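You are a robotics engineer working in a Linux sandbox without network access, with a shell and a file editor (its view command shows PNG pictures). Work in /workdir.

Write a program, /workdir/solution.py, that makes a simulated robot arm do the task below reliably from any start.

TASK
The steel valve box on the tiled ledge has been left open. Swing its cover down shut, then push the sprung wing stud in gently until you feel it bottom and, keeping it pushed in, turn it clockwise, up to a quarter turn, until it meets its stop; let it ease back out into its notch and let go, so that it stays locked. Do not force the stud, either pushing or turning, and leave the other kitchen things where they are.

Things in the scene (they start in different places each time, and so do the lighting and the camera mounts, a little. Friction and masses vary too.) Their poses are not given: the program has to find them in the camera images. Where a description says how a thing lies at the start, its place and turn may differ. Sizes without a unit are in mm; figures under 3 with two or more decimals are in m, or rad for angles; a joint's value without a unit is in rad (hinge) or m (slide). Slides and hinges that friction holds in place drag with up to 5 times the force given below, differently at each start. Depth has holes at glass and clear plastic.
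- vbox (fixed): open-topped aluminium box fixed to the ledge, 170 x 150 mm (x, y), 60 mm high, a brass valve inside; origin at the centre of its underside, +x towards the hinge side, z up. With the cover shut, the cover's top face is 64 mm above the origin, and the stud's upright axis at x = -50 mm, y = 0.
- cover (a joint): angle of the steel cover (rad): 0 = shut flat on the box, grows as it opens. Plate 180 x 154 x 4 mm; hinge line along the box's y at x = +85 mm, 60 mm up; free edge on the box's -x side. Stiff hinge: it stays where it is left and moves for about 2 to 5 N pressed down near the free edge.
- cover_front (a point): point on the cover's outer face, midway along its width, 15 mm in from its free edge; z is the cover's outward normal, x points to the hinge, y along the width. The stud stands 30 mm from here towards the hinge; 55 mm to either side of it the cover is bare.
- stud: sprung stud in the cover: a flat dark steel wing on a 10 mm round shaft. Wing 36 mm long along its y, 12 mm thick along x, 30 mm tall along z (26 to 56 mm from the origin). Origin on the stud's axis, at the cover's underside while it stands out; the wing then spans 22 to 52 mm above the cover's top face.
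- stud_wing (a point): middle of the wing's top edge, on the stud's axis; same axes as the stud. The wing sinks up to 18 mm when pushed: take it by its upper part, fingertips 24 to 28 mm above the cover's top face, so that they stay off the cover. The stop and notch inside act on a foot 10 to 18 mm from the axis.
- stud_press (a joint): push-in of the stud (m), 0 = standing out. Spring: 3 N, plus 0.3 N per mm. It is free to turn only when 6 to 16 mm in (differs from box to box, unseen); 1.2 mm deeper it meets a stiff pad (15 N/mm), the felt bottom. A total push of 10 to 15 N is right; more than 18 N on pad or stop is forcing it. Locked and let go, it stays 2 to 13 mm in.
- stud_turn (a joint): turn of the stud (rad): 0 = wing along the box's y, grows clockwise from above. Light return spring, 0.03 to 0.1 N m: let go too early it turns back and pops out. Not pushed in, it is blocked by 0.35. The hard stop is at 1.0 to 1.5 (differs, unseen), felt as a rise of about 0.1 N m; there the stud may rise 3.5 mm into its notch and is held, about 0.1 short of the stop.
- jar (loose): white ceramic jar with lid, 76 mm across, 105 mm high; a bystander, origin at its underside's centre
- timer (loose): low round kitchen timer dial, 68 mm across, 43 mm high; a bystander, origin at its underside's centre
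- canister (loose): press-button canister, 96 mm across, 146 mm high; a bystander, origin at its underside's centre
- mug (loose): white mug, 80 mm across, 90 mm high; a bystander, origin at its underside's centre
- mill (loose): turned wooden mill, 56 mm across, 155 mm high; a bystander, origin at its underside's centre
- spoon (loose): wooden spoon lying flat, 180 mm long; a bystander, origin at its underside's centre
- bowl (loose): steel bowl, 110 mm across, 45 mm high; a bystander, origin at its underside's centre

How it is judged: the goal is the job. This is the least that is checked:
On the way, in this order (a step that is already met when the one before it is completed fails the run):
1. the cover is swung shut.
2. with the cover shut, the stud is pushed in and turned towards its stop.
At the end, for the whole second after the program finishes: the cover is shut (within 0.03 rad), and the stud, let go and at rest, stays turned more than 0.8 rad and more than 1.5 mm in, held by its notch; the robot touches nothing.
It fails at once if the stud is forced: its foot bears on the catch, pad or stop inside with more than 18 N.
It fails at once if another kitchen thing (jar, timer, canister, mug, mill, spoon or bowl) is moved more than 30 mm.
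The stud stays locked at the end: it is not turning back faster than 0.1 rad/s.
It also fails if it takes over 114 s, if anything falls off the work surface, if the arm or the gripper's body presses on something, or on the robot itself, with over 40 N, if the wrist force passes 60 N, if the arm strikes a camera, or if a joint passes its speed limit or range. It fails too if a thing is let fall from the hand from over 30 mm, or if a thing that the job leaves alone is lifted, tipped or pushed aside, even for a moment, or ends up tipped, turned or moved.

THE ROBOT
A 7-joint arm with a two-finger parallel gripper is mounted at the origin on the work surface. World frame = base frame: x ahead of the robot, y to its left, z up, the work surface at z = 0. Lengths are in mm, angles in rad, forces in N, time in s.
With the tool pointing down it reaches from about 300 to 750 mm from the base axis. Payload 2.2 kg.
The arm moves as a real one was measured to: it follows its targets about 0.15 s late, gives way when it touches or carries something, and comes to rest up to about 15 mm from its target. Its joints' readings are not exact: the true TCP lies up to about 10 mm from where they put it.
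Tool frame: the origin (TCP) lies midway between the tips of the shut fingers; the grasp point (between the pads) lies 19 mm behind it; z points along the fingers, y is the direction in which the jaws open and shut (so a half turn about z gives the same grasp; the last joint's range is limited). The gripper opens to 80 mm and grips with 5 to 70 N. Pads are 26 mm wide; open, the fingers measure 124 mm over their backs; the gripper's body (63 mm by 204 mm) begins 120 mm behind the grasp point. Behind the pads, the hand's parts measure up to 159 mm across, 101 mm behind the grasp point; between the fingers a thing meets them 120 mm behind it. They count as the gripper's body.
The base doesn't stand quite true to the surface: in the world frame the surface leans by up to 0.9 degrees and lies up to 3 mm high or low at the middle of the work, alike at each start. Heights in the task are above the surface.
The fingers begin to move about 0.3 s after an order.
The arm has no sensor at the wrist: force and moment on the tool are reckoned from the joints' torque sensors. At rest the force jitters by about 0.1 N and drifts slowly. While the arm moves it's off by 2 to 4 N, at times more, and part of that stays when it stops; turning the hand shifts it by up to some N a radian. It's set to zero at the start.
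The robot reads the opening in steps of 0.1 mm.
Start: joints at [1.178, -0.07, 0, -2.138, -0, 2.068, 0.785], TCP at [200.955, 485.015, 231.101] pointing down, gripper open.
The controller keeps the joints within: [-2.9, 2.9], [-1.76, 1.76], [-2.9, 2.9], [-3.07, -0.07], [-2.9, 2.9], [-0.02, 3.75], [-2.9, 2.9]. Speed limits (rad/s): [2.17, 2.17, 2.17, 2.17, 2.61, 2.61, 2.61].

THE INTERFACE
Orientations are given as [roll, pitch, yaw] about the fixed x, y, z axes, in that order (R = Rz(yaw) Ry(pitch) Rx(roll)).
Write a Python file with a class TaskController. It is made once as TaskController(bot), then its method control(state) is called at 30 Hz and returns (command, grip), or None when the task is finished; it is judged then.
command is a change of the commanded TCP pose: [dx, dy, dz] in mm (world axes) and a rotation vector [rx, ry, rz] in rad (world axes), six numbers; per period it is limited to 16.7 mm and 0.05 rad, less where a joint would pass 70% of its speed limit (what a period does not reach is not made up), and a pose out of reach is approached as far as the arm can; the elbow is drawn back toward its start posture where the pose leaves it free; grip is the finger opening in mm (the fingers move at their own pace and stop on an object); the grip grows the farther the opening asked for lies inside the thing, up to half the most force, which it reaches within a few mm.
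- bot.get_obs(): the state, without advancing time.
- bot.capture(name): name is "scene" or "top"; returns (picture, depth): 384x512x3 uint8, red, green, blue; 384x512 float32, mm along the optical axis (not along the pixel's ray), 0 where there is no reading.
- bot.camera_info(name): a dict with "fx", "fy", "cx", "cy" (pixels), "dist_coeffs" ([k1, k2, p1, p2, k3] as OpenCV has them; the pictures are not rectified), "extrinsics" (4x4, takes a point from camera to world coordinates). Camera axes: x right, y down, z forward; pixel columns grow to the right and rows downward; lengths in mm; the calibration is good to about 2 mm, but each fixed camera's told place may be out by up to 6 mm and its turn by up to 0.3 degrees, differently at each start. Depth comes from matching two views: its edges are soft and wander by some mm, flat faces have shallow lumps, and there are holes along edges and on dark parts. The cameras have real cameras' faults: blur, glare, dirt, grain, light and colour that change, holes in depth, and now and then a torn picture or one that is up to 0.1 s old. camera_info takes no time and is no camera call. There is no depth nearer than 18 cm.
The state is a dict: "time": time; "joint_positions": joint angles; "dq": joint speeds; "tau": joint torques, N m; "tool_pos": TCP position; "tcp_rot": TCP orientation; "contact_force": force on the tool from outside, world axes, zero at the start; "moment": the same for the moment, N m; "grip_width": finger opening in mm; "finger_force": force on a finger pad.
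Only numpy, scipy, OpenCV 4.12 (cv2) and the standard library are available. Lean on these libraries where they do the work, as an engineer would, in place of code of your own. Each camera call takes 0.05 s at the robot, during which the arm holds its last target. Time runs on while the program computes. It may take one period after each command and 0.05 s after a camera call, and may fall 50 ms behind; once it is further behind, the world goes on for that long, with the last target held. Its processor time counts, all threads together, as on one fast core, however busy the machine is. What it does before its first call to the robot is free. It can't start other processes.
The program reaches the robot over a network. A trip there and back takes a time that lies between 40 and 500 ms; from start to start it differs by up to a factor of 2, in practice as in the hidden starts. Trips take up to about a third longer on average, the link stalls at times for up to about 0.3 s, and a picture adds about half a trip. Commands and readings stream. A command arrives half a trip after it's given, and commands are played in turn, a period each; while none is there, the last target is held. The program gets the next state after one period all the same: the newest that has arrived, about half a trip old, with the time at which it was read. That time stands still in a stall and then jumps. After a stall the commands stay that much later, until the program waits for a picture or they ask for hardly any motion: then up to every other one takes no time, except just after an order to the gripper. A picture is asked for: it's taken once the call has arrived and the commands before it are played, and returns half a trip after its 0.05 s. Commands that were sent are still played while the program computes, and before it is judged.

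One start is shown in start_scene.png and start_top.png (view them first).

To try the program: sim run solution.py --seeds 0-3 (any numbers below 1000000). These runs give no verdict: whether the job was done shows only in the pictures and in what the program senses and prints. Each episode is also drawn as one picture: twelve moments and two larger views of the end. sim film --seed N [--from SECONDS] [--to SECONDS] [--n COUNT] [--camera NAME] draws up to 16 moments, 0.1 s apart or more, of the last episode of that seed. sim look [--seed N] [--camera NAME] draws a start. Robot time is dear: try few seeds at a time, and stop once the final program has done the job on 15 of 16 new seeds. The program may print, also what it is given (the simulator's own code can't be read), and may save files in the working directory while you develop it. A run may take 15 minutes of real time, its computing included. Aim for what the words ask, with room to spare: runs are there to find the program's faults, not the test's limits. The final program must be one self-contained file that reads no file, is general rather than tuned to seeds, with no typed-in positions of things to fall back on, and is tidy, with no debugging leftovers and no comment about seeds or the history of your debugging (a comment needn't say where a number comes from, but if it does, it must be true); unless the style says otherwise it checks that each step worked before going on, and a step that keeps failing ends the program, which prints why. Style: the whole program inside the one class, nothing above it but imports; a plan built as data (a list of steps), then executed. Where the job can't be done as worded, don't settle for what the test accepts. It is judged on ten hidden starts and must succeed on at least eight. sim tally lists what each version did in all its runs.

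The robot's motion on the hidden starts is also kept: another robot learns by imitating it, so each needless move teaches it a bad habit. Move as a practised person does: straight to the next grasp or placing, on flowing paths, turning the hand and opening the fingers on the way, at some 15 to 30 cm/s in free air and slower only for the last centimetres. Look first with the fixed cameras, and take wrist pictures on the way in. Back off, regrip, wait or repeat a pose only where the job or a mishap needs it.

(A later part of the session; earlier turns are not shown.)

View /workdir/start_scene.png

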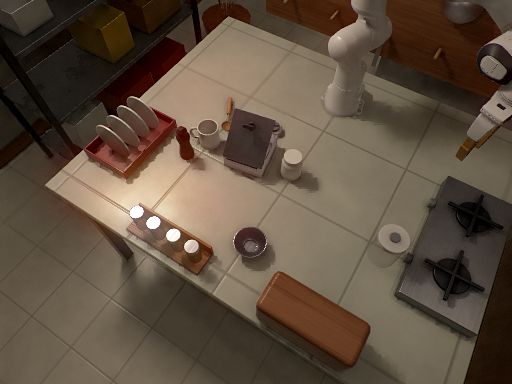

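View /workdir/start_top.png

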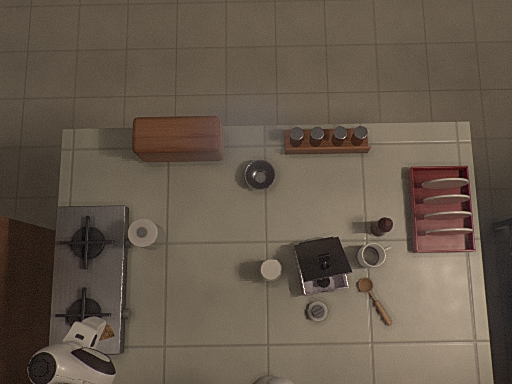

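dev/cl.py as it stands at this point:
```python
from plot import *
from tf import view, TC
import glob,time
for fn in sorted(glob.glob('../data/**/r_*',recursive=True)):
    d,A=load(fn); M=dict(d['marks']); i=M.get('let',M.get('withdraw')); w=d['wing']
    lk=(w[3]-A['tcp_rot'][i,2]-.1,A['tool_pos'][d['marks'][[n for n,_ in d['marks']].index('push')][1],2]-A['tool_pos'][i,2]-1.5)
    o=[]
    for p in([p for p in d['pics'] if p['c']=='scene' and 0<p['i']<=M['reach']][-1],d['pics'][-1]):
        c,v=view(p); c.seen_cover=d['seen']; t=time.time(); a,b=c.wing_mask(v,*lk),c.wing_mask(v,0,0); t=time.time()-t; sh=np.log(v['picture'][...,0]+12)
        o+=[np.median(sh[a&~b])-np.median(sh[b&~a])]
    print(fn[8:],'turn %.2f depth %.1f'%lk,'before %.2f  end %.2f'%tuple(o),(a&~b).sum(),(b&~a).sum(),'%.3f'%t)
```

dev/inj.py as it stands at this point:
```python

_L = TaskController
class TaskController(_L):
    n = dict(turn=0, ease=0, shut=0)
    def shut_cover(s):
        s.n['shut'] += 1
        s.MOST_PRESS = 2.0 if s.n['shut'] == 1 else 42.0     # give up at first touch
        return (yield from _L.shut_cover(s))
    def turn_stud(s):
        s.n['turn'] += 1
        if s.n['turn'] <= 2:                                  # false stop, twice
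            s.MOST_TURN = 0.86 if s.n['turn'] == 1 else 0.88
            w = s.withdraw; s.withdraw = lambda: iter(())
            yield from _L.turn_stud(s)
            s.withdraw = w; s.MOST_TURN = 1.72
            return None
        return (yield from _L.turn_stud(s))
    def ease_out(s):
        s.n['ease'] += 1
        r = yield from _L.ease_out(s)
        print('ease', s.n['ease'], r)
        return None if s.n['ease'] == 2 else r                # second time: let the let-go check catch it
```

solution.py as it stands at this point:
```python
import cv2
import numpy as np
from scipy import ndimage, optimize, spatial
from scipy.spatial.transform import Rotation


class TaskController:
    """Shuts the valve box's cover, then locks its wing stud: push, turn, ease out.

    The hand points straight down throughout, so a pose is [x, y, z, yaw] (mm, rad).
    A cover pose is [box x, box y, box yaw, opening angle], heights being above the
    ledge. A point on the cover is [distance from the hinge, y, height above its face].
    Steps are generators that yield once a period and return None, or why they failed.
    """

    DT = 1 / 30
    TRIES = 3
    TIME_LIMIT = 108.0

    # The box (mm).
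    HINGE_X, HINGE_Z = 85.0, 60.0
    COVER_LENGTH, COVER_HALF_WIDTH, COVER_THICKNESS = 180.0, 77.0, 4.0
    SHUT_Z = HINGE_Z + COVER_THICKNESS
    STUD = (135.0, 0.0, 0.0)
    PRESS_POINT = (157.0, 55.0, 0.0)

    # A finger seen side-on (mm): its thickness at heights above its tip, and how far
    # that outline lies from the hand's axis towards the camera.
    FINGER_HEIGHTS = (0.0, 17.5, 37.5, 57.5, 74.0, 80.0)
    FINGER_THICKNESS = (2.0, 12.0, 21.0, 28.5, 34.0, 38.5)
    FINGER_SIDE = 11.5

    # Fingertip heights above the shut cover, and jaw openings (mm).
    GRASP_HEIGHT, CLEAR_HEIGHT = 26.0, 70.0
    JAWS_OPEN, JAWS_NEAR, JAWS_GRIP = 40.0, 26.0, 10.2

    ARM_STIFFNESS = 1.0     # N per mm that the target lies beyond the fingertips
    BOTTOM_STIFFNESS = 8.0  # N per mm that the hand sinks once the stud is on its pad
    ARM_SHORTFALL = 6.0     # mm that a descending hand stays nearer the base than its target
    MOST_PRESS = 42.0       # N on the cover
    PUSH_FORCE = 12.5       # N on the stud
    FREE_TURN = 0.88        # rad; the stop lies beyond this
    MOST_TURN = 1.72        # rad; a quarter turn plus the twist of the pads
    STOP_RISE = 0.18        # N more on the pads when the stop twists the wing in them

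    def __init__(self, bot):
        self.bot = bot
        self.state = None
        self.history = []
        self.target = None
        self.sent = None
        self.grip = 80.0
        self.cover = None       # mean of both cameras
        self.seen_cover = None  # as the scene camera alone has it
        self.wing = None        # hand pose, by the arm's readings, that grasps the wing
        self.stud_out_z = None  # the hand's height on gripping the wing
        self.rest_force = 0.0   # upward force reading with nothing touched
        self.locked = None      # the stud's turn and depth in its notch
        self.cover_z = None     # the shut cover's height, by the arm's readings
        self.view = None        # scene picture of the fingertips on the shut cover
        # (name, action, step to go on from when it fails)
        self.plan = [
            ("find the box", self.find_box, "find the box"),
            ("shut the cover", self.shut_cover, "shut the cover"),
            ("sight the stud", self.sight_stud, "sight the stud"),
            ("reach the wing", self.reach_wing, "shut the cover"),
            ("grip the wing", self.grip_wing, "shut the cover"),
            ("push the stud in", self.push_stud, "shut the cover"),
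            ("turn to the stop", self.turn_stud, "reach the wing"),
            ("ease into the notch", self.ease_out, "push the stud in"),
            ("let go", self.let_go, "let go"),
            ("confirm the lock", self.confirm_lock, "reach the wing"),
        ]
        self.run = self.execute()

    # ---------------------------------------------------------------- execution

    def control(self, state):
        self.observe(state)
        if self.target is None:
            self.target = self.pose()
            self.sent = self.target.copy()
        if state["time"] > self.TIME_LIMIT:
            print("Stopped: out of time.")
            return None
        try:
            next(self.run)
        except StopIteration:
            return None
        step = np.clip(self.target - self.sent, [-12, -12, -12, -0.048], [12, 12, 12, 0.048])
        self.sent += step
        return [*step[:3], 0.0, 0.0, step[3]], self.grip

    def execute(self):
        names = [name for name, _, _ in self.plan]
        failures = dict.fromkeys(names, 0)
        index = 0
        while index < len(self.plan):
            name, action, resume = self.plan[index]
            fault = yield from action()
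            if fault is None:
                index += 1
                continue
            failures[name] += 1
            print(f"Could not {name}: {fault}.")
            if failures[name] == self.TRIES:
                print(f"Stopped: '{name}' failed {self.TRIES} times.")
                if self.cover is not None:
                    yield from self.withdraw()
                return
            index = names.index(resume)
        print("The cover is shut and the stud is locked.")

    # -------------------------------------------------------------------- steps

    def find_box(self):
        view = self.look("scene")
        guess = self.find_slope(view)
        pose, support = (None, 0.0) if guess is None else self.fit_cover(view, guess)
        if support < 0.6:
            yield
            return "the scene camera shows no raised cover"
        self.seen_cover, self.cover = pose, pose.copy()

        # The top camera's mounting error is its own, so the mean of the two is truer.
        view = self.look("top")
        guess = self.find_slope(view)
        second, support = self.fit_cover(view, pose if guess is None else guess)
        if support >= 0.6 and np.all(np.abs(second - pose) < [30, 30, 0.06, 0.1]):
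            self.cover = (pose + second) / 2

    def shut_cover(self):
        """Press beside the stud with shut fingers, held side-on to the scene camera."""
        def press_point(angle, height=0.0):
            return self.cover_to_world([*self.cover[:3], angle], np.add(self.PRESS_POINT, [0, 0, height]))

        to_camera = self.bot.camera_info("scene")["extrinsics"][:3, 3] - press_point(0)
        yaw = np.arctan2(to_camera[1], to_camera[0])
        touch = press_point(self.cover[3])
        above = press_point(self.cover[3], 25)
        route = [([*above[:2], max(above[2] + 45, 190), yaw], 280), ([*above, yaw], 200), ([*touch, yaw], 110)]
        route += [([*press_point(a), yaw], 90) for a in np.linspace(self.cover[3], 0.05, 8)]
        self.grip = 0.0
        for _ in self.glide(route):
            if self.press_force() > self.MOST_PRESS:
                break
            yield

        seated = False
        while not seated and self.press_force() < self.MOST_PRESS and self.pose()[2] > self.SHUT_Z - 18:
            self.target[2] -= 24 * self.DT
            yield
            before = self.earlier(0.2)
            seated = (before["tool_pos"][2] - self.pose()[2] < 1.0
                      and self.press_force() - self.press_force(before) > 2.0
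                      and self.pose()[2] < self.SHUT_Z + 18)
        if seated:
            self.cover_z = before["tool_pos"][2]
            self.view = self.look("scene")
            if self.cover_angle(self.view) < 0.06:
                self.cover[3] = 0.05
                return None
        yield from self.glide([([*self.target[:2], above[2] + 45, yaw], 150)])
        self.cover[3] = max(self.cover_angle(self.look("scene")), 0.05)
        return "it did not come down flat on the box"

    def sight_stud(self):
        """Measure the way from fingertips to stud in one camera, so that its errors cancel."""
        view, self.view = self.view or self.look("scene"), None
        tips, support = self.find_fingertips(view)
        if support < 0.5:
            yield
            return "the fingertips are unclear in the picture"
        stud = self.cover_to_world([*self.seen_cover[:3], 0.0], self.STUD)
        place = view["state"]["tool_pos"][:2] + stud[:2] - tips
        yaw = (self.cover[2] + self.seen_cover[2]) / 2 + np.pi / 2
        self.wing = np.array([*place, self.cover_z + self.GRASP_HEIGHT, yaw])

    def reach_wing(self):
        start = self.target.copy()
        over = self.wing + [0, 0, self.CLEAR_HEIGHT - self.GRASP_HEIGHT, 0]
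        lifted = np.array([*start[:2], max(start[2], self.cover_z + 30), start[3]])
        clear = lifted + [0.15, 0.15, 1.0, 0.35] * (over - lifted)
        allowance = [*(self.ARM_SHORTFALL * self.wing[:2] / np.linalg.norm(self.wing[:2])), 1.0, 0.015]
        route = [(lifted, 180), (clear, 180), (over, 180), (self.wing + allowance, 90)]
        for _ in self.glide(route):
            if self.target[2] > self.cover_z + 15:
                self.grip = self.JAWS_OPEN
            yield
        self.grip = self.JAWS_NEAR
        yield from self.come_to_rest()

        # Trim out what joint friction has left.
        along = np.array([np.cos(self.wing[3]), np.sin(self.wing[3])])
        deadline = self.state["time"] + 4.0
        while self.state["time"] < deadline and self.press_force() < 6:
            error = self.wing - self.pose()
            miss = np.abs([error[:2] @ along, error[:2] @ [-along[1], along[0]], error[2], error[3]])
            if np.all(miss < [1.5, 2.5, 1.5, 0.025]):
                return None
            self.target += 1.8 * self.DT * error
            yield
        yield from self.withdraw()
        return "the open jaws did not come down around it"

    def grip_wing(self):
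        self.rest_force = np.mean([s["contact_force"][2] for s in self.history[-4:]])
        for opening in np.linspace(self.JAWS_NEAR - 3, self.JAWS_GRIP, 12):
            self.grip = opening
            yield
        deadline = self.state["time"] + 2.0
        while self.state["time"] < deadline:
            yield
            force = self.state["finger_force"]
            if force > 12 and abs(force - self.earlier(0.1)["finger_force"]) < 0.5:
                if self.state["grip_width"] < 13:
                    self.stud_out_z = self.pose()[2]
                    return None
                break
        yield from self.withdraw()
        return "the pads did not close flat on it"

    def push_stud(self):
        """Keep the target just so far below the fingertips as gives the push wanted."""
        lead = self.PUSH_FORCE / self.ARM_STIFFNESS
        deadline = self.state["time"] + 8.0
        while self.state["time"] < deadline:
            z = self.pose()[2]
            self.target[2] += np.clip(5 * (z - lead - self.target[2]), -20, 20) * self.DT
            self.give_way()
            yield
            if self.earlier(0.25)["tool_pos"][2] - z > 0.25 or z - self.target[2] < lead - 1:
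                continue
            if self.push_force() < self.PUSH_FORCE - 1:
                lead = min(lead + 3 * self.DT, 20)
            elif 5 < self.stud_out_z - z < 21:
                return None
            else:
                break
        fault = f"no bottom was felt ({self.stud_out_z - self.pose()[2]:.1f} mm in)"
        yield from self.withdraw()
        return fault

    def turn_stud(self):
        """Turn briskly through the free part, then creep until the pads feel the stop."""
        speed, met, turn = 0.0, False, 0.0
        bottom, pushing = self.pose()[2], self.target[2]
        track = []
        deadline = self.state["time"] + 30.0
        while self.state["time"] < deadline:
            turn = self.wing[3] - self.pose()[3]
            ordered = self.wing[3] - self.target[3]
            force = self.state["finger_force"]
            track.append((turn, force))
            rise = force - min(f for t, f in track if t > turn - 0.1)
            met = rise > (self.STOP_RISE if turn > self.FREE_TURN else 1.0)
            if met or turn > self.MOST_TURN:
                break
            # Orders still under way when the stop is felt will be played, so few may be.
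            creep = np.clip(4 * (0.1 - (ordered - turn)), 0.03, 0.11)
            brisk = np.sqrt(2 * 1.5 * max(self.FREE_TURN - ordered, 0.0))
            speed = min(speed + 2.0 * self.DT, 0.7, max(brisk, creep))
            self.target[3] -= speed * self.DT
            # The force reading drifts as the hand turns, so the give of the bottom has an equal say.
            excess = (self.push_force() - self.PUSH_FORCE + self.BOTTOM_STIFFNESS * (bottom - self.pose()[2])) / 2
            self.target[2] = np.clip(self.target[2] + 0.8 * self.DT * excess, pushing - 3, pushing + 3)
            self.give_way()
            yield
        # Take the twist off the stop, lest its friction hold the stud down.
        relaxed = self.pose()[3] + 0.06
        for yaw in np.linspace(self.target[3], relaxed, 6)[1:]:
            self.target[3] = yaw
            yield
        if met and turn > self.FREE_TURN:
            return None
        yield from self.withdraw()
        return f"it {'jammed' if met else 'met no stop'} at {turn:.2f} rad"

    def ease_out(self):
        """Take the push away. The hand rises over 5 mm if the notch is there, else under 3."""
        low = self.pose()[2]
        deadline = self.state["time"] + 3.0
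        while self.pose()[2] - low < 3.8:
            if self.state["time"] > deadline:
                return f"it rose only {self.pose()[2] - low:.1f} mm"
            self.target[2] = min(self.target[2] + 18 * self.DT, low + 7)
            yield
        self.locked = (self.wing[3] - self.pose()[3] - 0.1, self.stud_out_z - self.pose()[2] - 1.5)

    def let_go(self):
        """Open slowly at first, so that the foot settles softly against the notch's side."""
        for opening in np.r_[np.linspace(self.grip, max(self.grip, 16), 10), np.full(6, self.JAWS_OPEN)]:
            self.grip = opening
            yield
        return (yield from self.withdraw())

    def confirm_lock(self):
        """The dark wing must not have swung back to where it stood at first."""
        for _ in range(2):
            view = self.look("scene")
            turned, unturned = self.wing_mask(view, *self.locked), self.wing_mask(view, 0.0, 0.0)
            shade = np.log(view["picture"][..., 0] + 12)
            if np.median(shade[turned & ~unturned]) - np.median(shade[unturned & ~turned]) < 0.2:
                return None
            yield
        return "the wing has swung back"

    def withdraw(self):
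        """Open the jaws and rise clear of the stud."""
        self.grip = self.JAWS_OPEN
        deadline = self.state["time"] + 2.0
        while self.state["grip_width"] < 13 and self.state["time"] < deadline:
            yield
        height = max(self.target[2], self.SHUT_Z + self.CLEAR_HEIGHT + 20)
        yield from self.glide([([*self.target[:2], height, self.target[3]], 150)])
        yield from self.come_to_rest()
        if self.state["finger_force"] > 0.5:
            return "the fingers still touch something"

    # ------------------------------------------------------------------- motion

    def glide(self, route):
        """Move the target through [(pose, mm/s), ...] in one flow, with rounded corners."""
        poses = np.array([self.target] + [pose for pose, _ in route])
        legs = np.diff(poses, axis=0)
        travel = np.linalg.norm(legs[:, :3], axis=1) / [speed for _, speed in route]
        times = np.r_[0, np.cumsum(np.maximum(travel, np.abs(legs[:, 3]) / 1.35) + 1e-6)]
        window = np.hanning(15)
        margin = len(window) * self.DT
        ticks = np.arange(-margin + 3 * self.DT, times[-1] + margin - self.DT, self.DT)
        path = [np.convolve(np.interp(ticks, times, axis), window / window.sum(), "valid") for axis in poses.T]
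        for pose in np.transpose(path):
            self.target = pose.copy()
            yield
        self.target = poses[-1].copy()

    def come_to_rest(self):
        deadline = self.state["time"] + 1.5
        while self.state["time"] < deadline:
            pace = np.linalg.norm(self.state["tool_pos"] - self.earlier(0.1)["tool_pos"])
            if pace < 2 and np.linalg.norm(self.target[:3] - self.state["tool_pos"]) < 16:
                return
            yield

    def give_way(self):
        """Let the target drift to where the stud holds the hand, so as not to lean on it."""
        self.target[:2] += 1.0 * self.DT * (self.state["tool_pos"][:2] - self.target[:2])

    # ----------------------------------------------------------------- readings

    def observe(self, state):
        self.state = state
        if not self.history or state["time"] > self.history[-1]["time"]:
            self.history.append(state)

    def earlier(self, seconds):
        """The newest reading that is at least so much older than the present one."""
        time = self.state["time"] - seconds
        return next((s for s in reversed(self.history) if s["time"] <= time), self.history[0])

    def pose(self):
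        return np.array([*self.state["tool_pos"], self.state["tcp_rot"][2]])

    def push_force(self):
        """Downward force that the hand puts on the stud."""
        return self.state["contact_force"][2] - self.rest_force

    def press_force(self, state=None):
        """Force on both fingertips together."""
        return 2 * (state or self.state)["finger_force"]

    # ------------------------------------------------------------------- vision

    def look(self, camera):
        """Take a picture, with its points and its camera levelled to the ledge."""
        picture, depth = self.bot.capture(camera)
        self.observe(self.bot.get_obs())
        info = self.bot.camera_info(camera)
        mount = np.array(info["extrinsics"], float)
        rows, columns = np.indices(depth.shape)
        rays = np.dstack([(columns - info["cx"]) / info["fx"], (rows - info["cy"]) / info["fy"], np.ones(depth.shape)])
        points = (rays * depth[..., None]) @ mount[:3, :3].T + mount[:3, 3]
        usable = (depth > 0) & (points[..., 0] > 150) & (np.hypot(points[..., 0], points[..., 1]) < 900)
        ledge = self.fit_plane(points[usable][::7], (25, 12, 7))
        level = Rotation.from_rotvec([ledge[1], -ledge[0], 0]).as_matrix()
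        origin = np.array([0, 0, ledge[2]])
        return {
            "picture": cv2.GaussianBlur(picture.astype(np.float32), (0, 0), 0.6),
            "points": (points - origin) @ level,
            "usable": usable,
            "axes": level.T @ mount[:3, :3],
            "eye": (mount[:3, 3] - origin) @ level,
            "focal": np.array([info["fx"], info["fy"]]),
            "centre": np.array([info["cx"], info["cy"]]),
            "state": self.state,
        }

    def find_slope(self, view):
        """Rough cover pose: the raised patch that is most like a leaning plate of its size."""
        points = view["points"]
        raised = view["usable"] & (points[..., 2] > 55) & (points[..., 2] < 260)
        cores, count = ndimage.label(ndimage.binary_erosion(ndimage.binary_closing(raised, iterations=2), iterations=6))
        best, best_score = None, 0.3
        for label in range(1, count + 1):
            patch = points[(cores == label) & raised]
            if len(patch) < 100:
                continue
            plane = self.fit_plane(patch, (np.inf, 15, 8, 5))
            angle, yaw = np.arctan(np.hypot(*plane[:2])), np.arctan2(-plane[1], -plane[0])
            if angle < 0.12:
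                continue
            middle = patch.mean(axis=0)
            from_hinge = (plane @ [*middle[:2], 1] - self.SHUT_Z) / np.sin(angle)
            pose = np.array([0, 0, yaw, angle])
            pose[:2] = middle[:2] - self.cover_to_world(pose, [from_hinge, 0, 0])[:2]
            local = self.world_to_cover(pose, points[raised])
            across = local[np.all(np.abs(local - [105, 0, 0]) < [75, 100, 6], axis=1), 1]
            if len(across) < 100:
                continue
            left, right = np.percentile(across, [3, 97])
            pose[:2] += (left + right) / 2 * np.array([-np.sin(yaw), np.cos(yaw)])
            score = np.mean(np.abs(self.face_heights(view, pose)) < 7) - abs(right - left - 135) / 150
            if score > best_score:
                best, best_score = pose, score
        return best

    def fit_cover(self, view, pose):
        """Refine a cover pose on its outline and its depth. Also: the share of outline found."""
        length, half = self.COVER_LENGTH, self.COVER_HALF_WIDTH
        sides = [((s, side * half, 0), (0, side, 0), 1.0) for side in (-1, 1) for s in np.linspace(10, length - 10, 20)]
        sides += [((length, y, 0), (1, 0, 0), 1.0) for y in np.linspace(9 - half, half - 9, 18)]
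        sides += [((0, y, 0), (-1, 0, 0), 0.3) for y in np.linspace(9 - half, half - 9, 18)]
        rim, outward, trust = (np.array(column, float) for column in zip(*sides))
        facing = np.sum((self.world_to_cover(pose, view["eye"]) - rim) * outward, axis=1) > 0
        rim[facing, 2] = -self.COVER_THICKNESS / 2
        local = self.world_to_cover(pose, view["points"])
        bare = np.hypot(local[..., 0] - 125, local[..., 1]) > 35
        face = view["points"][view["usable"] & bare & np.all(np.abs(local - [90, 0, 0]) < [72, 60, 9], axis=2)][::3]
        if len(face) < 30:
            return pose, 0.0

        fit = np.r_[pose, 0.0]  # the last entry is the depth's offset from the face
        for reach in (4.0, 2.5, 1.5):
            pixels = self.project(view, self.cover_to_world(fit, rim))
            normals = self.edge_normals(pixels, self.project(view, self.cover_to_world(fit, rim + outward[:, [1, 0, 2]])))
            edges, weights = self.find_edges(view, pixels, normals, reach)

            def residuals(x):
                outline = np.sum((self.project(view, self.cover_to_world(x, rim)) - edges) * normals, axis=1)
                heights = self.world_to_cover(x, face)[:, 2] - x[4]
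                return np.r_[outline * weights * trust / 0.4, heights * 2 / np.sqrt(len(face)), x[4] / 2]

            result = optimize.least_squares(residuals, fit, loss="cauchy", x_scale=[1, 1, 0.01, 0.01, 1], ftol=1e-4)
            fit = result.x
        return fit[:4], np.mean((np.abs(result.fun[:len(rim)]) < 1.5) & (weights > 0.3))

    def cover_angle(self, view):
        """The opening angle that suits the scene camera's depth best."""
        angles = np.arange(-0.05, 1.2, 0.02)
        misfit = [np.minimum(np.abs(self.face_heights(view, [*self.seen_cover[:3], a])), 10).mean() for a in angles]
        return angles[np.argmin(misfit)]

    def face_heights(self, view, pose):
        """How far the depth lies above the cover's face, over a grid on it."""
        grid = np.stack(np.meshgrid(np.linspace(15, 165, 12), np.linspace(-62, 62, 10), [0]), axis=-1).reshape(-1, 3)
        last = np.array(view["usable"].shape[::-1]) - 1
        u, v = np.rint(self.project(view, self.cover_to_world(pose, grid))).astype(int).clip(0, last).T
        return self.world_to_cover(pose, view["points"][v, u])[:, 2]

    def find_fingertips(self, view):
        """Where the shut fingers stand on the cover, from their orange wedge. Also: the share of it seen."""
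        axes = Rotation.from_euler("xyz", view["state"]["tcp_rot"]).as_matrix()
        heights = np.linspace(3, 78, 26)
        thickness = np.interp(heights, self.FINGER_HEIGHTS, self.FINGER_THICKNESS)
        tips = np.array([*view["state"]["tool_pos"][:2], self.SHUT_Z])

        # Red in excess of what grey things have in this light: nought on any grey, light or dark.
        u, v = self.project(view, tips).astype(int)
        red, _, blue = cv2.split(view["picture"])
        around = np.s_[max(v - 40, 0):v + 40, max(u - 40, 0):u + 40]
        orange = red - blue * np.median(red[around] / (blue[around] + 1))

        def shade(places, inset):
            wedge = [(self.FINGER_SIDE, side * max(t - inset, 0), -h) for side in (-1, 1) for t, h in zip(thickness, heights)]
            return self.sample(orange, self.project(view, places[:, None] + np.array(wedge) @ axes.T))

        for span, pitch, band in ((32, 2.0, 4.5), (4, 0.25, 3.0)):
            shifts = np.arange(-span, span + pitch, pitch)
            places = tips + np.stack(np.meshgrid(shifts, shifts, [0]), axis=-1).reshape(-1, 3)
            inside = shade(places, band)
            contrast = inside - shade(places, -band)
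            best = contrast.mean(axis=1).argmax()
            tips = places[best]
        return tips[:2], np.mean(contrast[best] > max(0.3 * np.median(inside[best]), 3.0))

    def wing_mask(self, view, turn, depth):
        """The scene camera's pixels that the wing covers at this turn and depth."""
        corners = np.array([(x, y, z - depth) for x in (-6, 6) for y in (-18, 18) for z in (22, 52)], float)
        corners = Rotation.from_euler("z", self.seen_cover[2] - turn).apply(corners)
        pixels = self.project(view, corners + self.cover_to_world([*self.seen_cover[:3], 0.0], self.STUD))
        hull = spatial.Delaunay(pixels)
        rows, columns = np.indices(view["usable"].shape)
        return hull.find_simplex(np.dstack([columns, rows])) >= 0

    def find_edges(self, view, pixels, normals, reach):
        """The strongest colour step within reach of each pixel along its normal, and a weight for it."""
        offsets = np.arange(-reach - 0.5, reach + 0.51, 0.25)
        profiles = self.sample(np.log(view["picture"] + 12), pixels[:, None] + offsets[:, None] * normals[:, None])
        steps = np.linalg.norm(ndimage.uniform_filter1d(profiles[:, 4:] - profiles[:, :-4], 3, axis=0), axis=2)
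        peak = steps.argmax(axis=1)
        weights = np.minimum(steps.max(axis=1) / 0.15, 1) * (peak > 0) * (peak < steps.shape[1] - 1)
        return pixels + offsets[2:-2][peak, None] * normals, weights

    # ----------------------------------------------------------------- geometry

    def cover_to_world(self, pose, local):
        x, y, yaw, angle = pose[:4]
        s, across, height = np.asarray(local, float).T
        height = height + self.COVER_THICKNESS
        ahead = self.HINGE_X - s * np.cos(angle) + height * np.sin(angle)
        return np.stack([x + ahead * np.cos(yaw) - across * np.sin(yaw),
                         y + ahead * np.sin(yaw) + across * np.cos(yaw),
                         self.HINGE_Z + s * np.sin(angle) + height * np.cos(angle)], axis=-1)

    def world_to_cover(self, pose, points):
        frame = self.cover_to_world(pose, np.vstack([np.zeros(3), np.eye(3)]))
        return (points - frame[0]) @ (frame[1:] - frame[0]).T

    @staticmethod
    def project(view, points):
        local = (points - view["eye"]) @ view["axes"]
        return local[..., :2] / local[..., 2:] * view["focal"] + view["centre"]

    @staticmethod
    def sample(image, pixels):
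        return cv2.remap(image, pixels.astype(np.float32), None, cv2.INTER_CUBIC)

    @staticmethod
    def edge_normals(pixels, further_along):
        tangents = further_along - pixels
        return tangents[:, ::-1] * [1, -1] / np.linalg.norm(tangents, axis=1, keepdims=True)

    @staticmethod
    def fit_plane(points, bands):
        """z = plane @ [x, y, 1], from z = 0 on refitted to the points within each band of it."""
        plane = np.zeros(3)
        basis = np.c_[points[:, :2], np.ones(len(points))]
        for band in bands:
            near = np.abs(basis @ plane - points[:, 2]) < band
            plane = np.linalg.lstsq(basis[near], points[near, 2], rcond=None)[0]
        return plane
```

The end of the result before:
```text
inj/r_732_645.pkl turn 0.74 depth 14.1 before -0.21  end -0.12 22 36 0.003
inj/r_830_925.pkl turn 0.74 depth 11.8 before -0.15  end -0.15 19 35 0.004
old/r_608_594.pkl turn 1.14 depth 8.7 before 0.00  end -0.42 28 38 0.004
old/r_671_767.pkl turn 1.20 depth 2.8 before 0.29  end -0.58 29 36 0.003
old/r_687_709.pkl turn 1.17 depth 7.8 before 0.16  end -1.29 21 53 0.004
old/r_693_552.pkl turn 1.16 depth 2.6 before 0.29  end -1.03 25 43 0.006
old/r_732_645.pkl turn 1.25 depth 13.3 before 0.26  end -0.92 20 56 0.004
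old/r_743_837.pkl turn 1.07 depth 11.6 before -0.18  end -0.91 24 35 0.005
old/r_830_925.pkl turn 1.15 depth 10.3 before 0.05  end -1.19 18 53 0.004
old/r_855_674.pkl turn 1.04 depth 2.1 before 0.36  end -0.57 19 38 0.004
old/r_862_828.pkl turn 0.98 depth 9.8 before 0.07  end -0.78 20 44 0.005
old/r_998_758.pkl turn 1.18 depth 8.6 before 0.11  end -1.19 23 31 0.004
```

```bash
cd /workdir/dev; python3 - <<'E'
s=open('cl.py').read()
s=s.replace("o+=[np.median(sh[a&~b])-np.median(sh[b&~a])]","from scipy import ndimage as N; ring=N.binary_dilation(b,iterations=4)&~N.binary_dilation(a|b,iterations=2); o+=[np.median(sh[ring])-np.median(sh[b&~a])]")
s=s.replace("(a&~b).sum()","'ratio %.2f'%(o[1]/o[0]),(a&~b).sum()")
open('cl.py','w').write(s)
E
python3 cl.py
```

```text
inj/r_732_645.pkl turn 0.74 depth 14.1 before 0.68  end 0.65 ratio 0.95 22 36 0.007
inj/r_830_925.pkl turn 0.74 depth 11.8 before 0.63  end 0.67 ratio 1.06 19 35 0.004
old/r_608_594.pkl turn 1.14 depth 8.7 before 0.62  end 0.04 ratio 0.06 28 38 0.004
old/r_671_767.pkl turn 1.20 depth 2.8 before 0.55  end 0.07 ratio 0.13 29 36 0.005
old/r_687_709.pkl turn 1.17 depth 7.8 before 1.19  end -0.02 ratio -0.02 21 53 0.005
old/r_693_552.pkl turn 1.16 depth 2.6 before 1.15  end 0.03 ratio 0.02 25 43 0.005
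old/r_732_645.pkl turn 1.25 depth 13.3 before 0.82  end 0.08 ratio 0.10 20 56 0.004
old/r_743_837.pkl turn 1.07 depth 11.6 before 0.65  end 0.05 ratio 0.07 24 35 0.004
old/r_830_925.pkl turn 1.15 depth 10.3 before 0.81  end -0.09 ratio -0.11 18 53 0.006
old/r_855_674.pkl turn 1.04 depth 2.1 before 0.69  end 0.15 ratio 0.22 19 38 0.005
old/r_862_828.pkl turn 0.98 depth 9.8 before 0.61  end 0.14 ratio 0.24 20 44 0.004
old/r_998_758.pkl turn 1.18 depth 8.6 before 0.94  end 0.03 ratio 0.03 23 31 0.004
```

```bash
cd /workdir; python3 - <<'E'
s=open('solution.py').read()
def rep(a,b):
    global s
    assert s.count(a)==1,a
    s=s.replace(a,b)
def sect(a,b,new):
    global s
    i=s.index(a); j=s.index(b); s=s[:i]+new+s[j:]
sect('    def confirm_lock','    def withdraw','''    def confirm_lock(self):
        """The pixels that only an unturned wing covers must have lost their darkness."""
        turned, unturned = self.wing_mask(self.view, *self.locked), self.wing_mask(self.view, 0.0, 0.0)
        vacated = unturned & ~turned
        around = ndimage.binary_dilation(unturned, iterations=4) & ~ndimage.binary_dilation(turned | unturned, iterations=2)

        def darkness(view):
            shade = np.log(view["picture"][..., 0] + 12)
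            return np.median(shade[around]) - np.median(shade[vacated])

        for _ in range(2):
            if darkness(self.look("scene")) < max(0.65 * darkness(self.view), 0.25):
                return None
            yield
        return "the wing has swung back"

''')
sect('        view, self.view = self.view or','        stud = self.cover_to_world','''        tips, support = self.find_fingertips(self.view)
        if support < 0.5:
            yield
            self.view = self.look("scene")
            return "the fingertips are unclear in the picture"
''')
rep('place = view["state"]["tool_pos"][:2] + stud','place = self.view["state"]["tool_pos"][:2] + stud')
open('solution.py','w').write(s)
E
sed -n 1,330p solution.py; awk 'length>120{print FILENAME": "FNR": "length}' solution.py; cat solution.py dev/wrap.py dev/inj.py > dev/injected.py; sim run dev/injected.py --seeds 5
```

```text
import cv2
import numpy as np
from scipy import ndimage, optimize, spatial
from scipy.spatial.transform import Rotation


class TaskController:
    """Shuts the valve box's cover, then locks its wing stud: push, turn, ease out.

    The hand points straight down throughout, so a pose is [x, y, z, yaw] (mm, rad).
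    A cover pose is [box x, box y, box yaw, opening angle], heights being above the
    ledge. A point on the cover is [distance from the hinge, y, height above its face].
    Steps are generators that yield once a period and return None, or why they failed.
    """

    DT = 1 / 30
    TRIES = 3
    TIME_LIMIT = 108.0

    # The box (mm).
    HINGE_X, HINGE_Z = 85.0, 60.0
    COVER_LENGTH, COVER_HALF_WIDTH, COVER_THICKNESS = 180.0, 77.0, 4.0
    SHUT_Z = HINGE_Z + COVER_THICKNESS
    STUD = (135.0, 0.0, 0.0)
    PRESS_POINT = (157.0, 55.0, 0.0)

    # A finger seen side-on (mm): its thickness at heights above its tip, and how far
    # that outline lies from the hand's axis towards the camera.
    FINGER_HEIGHTS = (0.0, 17.5, 37.5, 57.5, 74.0, 80.0)
    FINGER_THICKNESS = (2.0, 12.0, 21.0, 28.5, 34.0, 38.5)
    FINGER_SIDE = 11.5

    # Fingertip heights above the shut cover, and jaw openings (mm).
    GRASP_HEIGHT, CLEAR_HEIGHT = 26.0, 70.0
    JAWS_OPEN, JAWS_NEAR, JAWS_GRIP = 40.0, 26.0, 10.2

    ARM_STIFFNESS = 1.0     # N per mm that the target lies beyond the fingertips
    BOTTOM_STIFFNESS = 8.0  # N per mm that the hand sinks once the stud is on its pad
    ARM_SHORTFALL = 6.0     # mm that a descending hand stays nearer the base than its target
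    MOST_PRESS = 42.0       # N on the cover
    PUSH_FORCE = 12.5       # N on the stud
    FREE_TURN = 0.88        # rad; the stop lies beyond this
    MOST_TURN = 1.72        # rad; a quarter turn plus the twist of the pads
    STOP_RISE = 0.18        # N more on the pads when the stop twists the wing in them

    def __init__(self, bot):
        self.bot = bot
        self.state = None
        self.history = []
        self.target = None
        self.sent = None
        self.grip = 80.0
        self.cover = None       # mean of both cameras
        self.seen_cover = None  # as the scene camera alone has it
        self.wing = None        # hand pose, by the arm's readings, that grasps the wing
        self.stud_out_z = None  # the hand's height on gripping the wing
        self.rest_force = 0.0   # upward force reading with nothing touched
        self.locked = None      # the stud's turn and depth in its notch
        self.cover_z = None     # the shut cover's height, by the arm's readings
        self.view = None        # scene picture of the fingertips on the shut cover
        # (name, action, step to go on from when it fails)
        self.plan = [
            ("find the box", self.find_box, "find the box"),
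            ("shut the cover", self.shut_cover, "shut the cover"),
            ("sight the stud", self.sight_stud, "sight the stud"),
            ("reach the wing", self.reach_wing, "shut the cover"),
            ("grip the wing", self.grip_wing, "shut the cover"),
            ("push the stud in", self.push_stud, "shut the cover"),
            ("turn to the stop", self.turn_stud, "reach the wing"),
            ("ease into the notch", self.ease_out, "push the stud in"),
            ("let go", self.let_go, "let go"),
            ("confirm the lock", self.confirm_lock, "reach the wing"),
        ]
        self.run = self.execute()

    # ---------------------------------------------------------------- execution

    def control(self, state):
        self.observe(state)
        if self.target is None:
            self.target = self.pose()
            self.sent = self.target.copy()
        if state["time"] > self.TIME_LIMIT:
            print("Stopped: out of time.")
            return None
        try:
            next(self.run)
        except StopIteration:
            return None
        step = np.clip(self.target - self.sent, [-12, -12, -12, -0.048], [12, 12, 12, 0.048])
        self.sent += step
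        return [*step[:3], 0.0, 0.0, step[3]], self.grip

    def execute(self):
        names = [name for name, _, _ in self.plan]
        failures = dict.fromkeys(names, 0)
        index = 0
        while index < len(self.plan):
            name, action, resume = self.plan[index]
            fault = yield from action()
            if fault is None:
                index += 1
                continue
            failures[name] += 1
            print(f"Could not {name}: {fault}.")
            if failures[name] == self.TRIES:
                print(f"Stopped: '{name}' failed {self.TRIES} times.")
                if self.cover is not None:
                    yield from self.withdraw()
                return
            index = names.index(resume)
        print("The cover is shut and the stud is locked.")

    # -------------------------------------------------------------------- steps

    def find_box(self):
        view = self.look("scene")
        guess = self.find_slope(view)
        pose, support = (None, 0.0) if guess is None else self.fit_cover(view, guess)
        if support < 0.6:
            yield
            return "the scene camera shows no raised cover"
        self.seen_cover, self.cover = pose, pose.copy()

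        # The top camera's mounting error is its own, so the mean of the two is truer.
        view = self.look("top")
        guess = self.find_slope(view)
        second, support = self.fit_cover(view, pose if guess is None else guess)
        if support >= 0.6 and np.all(np.abs(second - pose) < [30, 30, 0.06, 0.1]):
            self.cover = (pose + second) / 2

    def shut_cover(self):
        """Press beside the stud with shut fingers, held side-on to the scene camera."""
        def press_point(angle, height=0.0):
            return self.cover_to_world([*self.cover[:3], angle], np.add(self.PRESS_POINT, [0, 0, height]))

        to_camera = self.bot.camera_info("scene")["extrinsics"][:3, 3] - press_point(0)
        yaw = np.arctan2(to_camera[1], to_camera[0])
        touch = press_point(self.cover[3])
        above = press_point(self.cover[3], 25)
        route = [([*above[:2], max(above[2] + 45, 190), yaw], 280), ([*above, yaw], 200), ([*touch, yaw], 110)]
        route += [([*press_point(a), yaw], 90) for a in np.linspace(self.cover[3], 0.05, 8)]
        self.grip = 0.0
        for _ in self.glide(route):
            if self.press_force() > self.MOST_PRESS:
                break
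            yield

        seated = False
        while not seated and self.press_force() < self.MOST_PRESS and self.pose()[2] > self.SHUT_Z - 18:
            self.target[2] -= 24 * self.DT
            yield
            before = self.earlier(0.2)
            seated = (before["tool_pos"][2] - self.pose()[2] < 1.0
                      and self.press_force() - self.press_force(before) > 2.0
                      and self.pose()[2] < self.SHUT_Z + 18)
        if seated:
            self.cover_z = before["tool_pos"][2]
            self.view = self.look("scene")
            if self.cover_angle(self.view) < 0.06:
                self.cover[3] = 0.05
                return None
        yield from self.glide([([*self.target[:2], above[2] + 45, yaw], 150)])
        self.cover[3] = max(self.cover_angle(self.look("scene")), 0.05)
        return "it did not come down flat on the box"

    def sight_stud(self):
        """Measure the way from fingertips to stud in one camera, so that its errors cancel."""
        tips, support = self.find_fingertips(self.view)
        if support < 0.5:
            yield
            self.view = self.look("scene")
            return "the fingertips are unclear in the picture"
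        stud = self.cover_to_world([*self.seen_cover[:3], 0.0], self.STUD)
        place = self.view["state"]["tool_pos"][:2] + stud[:2] - tips
        yaw = (self.cover[2] + self.seen_cover[2]) / 2 + np.pi / 2
        self.wing = np.array([*place, self.cover_z + self.GRASP_HEIGHT, yaw])

    def reach_wing(self):
        start = self.target.copy()
        over = self.wing + [0, 0, self.CLEAR_HEIGHT - self.GRASP_HEIGHT, 0]
        lifted = np.array([*start[:2], max(start[2], self.cover_z + 30), start[3]])
        clear = lifted + [0.15, 0.15, 1.0, 0.35] * (over - lifted)
        allowance = [*(self.ARM_SHORTFALL * self.wing[:2] / np.linalg.norm(self.wing[:2])), 1.0, 0.015]
        route = [(lifted, 180), (clear, 180), (over, 180), (self.wing + allowance, 90)]
        for _ in self.glide(route):
            if self.target[2] > self.cover_z + 15:
                self.grip = self.JAWS_OPEN
            yield
        self.grip = self.JAWS_NEAR
        yield from self.come_to_rest()

        # Trim out what joint friction has left.
        along = np.array([np.cos(self.wing[3]), np.sin(self.wing[3])])
        deadline = self.state["time"] + 4.0
        while self.state["time"] < deadline and self.press_force() < 6:
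            error = self.wing - self.pose()
            miss = np.abs([error[:2] @ along, error[:2] @ [-along[1], along[0]], error[2], error[3]])
            if np.all(miss < [1.5, 2.5, 1.5, 0.025]):
                return None
            self.target += 1.8 * self.DT * error
            yield
        yield from self.withdraw()
        return "the open jaws did not come down around it"

    def grip_wing(self):
        self.rest_force = np.mean([s["contact_force"][2] for s in self.history[-4:]])
        for opening in np.linspace(self.JAWS_NEAR - 3, self.JAWS_GRIP, 12):
            self.grip = opening
            yield
        deadline = self.state["time"] + 2.0
        while self.state["time"] < deadline:
            yield
            force = self.state["finger_force"]
            if force > 12 and abs(force - self.earlier(0.1)["finger_force"]) < 0.5:
                if self.state["grip_width"] < 13:
                    self.stud_out_z = self.pose()[2]
                    return None
                break
        yield from self.withdraw()
        return "the pads did not close flat on it"

    def push_stud(self):
        """Keep the target just so far below the fingertips as gives the push wanted."""
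        lead = self.PUSH_FORCE / self.ARM_STIFFNESS
        deadline = self.state["time"] + 8.0
        while self.state["time"] < deadline:
            z = self.pose()[2]
            self.target[2] += np.clip(5 * (z - lead - self.target[2]), -20, 20) * self.DT
            self.give_way()
            yield
            if self.earlier(0.25)["tool_pos"][2] - z > 0.25 or z - self.target[2] < lead - 1:
                continue
            if self.push_force() < self.PUSH_FORCE - 1:
                lead = min(lead + 3 * self.DT, 20)
            elif 5 < self.stud_out_z - z < 21:
                return None
            else:
                break
        fault = f"no bottom was felt ({self.stud_out_z - self.pose()[2]:.1f} mm in)"
        yield from self.withdraw()
        return fault

    def turn_stud(self):
        """Turn briskly through the free part, then creep until the pads feel the stop."""
        speed, met, turn = 0.0, False, 0.0
        bottom, pushing = self.pose()[2], self.target[2]
        track = []
        deadline = self.state["time"] + 30.0
        while self.state["time"] < deadline:
            turn = self.wing[3] - self.pose()[3]
            ordered = self.wing[3] - self.target[3]
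            force = self.state["finger_force"]
            track.append((turn, force))
            rise = force - min(f for t, f in track if t > turn - 0.1)
            met = rise > (self.STOP_RISE if turn > self.FREE_TURN else 1.0)
            if met or turn > self.MOST_TURN:
                break
            # Orders still under way when the stop is felt will be played, so few may be.
            creep = np.clip(4 * (0.1 - (ordered - turn)), 0.03, 0.11)
            brisk = np.sqrt(2 * 1.5 * max(self.FREE_TURN - ordered, 0.0))
            speed = min(speed + 2.0 * self.DT, 0.7, max(brisk, creep))
            self.target[3] -= speed * self.DT
            # The force reading drifts as the hand turns, so the give of the bottom has an equal say.
            excess = (self.push_force() - self.PUSH_FORCE + self.BOTTOM_STIFFNESS * (bottom - self.pose()[2])) / 2
            self.target[2] = np.clip(self.target[2] + 0.8 * self.DT * excess, pushing - 3, pushing + 3)
            self.give_way()
            yield
        # Take the twist off the stop, lest its friction hold the stud down.
        relaxed = self.pose()[3] + 0.06
        for yaw in np.linspace(self.target[3], relaxed, 6)[1:]:
            self.target[3] = yaw
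            yield
        if met and turn > self.FREE_TURN:
            return None
        yield from self.withdraw()
        return f"it {'jammed' if met else 'met no stop'} at {turn:.2f} rad"

    def ease_out(self):
        """Take the push away. The hand rises over 5 mm if the notch is there, else under 3."""
        low = self.pose()[2]
        deadline = self.state["time"] + 3.0
        while self.pose()[2] - low < 3.8:
            if self.state["time"] > deadline:
                return f"it rose only {self.pose()[2] - low:.1f} mm"
            self.target[2] = min(self.target[2] + 18 * self.DT, low + 7)
            yield
        self.locked = (self.wing[3] - self.pose()[3] - 0.1, self.stud_out_z - self.pose()[2] - 1.5)

    def let_go(self):
        """Open slowly at first, so that the foot settles softly against the notch's side."""
        for opening in np.r_[np.linspace(self.grip, max(self.grip, 16), 10), np.full(6, self.JAWS_OPEN)]:
            self.grip = opening
            yield
        return (yield from self.withdraw())

    def confirm_lock(self):
        """The pixels that only an unturned wing covers must have lost their darkness."""
        turned, unturned = self.wing_mask(self.view, *self.locked), self.wing_mask(self.view, 0.0, 0.0)
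        vacated = unturned & ~turned
        around = ndimage.binary_dilation(unturned, iterations=4) & ~ndimage.binary_dilation(turned | unturned, iterations=2)

        def darkness(view):
            shade = np.log(view["picture"][..., 0] + 12)
            return np.median(shade[around]) - np.median(shade[vacated])

        for _ in range(2):
            if darkness(self.look("scene")) < max(0.65 * darkness(self.view), 0.25):
                return None
            yield
        return "the wing has swung back"

    def withdraw(self):
        """Open the jaws and rise clear of the stud."""
        self.grip = self.JAWS_OPEN
        deadline = self.state["time"] + 2.0
        while self.state["grip_width"] < 13 and self.state["time"] < deadline:
            yield
        height = max(self.target[2], self.SHUT_Z + self.CLEAR_HEIGHT + 20)
        yield from self.glide([([*self.target[:2], height, self.target[3]], 150)])
        yield from self.come_to_rest()
        if self.state["finger_force"] > 0.5:
            return "the fingers still touch something"

    # ------------------------------------------------------------------- motion

    def glide(self, route):
        """Move the target through [(pose, mm/s), ...] in one flow, with rounded corners."""
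        poses = np.array([self.target] + [pose for pose, _ in route])
        legs = np.diff(poses, axis=0)
solution.py: 301: 124
solution.py: 450: 122
solution.py: 489: 126
seed 5: stopped at 29.02 s: the program stopped with an error, or used up its computing time (29.02 s, 0.12 s of it while the program computed)
  peaks (forces smoothed over 0.04 s; joint_speed as a share of its limit): {'wrist_N': 18.18, 'joint_speed': 0.58}
  printed:
    Traceback (most recent call last):
      File "/workdir/dev/injected.py", line 580, in control
        r = _Sol.control(s, st)
      File "/workdir/dev/injected.py", line 87, in control
        next(self.run)
        ~~~~^^^^^^^^^^
      File "/workdir/dev/injected.py", line 100, in execute
        fault = yield from action()
                ^^^^^^^^^^^^^^^^^^^
      File "/workdir/dev/injected.py", line 576, in g
        return (yield from f())
                ^^^^^^^^^^^^^^
      File "/workdir/dev/injected.py", line 299, in confirm_lock
        turned, unturned = self.wing_mask(self.view, *self.locked), self.wing_mask(self.view, 0.0, 0.0)
                           ~~~~~~~~~~~~~~^^^^^^^^^^^^^^^^^^^^^^^^^
    TypeError: Value after * must be an iterable, not NoneType
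    Could not shut the cover: it did not come down flat on the box.
    ease 1 it rose only 2.6 mm
    Could not ease into the notch: it rose only 2.6 mm.
    ease 2 it rose only 2.7 mm
seed 5 drawn, picture: /workdir/pics/film_20_5.png
1 run
```

```bash
cd /workdir; python3 - <<'E'
s=open('solution.py').read()
def rep(a,b):
    global s
    assert s.count(a)==1,a
    s=s.replace(a,b)
rep('''        self.rest_force = np.mean([s["contact_force"][2] for s in self.history[-4:]])
''','')
rep('''                    self.stud_out_z = self.pose()[2]
''','''                    untouched = [s["contact_force"][2] for s in self.history if s["finger_force"] < 0.05]
                    self.rest_force = np.mean(untouched[-6:])
                    self.stud_out_z = self.pose()[2]
''')
rep('= 26.0, 70.0','= 26.5, 70.0')
rep('self.target += 1.8 *','self.target += 1.5 *')
rep('''        around = ndimage.binary_dilation(unturned, iterations=4) & ~ndimage.binary_dilation(turned | unturned, iterations=2)
''','''        around = ndimage.binary_dilation(unturned, iterations=4)
        around &= ~ndimage.binary_dilation(turned | unturned, iterations=2)
''')
rep('''        cores, count = ndimage.label(ndimage.binary_erosion(ndimage.binary_closing(raised, iterations=2), iterations=6))
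''','''        cores, count = ndimage.label(ndimage.binary_erosion(ndimage.binary_closing(raised, iterations=2), iterations=6))
''')
rep('''            wedge = [(self.FINGER_SIDE, side * max(t - inset, 0), -h) for side in (-1, 1) for t, h in zip(thickness, heights)]
''','''            wedge = [(self.FINGER_SIDE, side * max(t - inset, 0), -h)
                     for side in (-1, 1) for t, h in zip(thickness, heights)]
''')
rep('''            "state": self.state,''','''            "state": self.state,''')
open('solution.py','w').write(s)
s=open('dev/inj.py').read()
s=s.replace("        print('ease'","        if r: s.locked=(1.0,12.)\n        print('ease'")
open('dev/inj.py','w').write(s)
E
awk 'length>120{print FNR": "$0}' solution.py; cat solution.py dev/wrap.py dev/inj.py > dev/injected.py; sim run dev/injected.py --seeds 5; mv data/r_* data/inj/r_x.pkl; cd dev; python3 plot.py ../data/inj/r_x.pkl
```

View /workdir/pics/p.png

```text
452:             normals = self.edge_normals(pixels, self.project(view, self.cover_to_world(fit, rim + outward[:, [1, 0, 2]])))
seed 5: ran (52.63 s, 0.12 s of it while the program computed)
  peaks (forces smoothed over 0.04 s; joint_speed as a share of its limit): {'wrist_N': 18.18, 'joint_speed': 0.58}
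  printed:
    Could not shut the cover: it did not come down flat on the box.
    ease 1 it rose only 2.6 mm
    Could not ease into the notch: it rose only 2.6 mm.
    ease 2 it rose only 2.7 mm
    Could not confirm the lock: the wing has swung back.
    ease 3 None
    The cover is shut and the stud is locked.
    LOG 732_645 cover [ 5.5689e+02  1.2051e+02 -1.3000e-01  5.0000e-02] [('find', 0.0), ('shut', 0.0), ('shut', 3.5), ('sight', 6.4), ('reach', 6.4), ('grip', 8.8), ('push', 10.0), ('turn', 13.3), ('ease', 15.8), ('push', 18.9), ('turn', 21.2), ('ease', 22.3), ('let', 25.3), ('confirm', 27.3), ('reach', 27.4), ('grip', 30.3), ('push', 31.5), ('turn', 35.7), ('ease', 44.8), ('let', 46.3), ('confirm', 48.3)]
seed 5 drawn, picture: /workdir/pics/film_21_5.png
1 run
```

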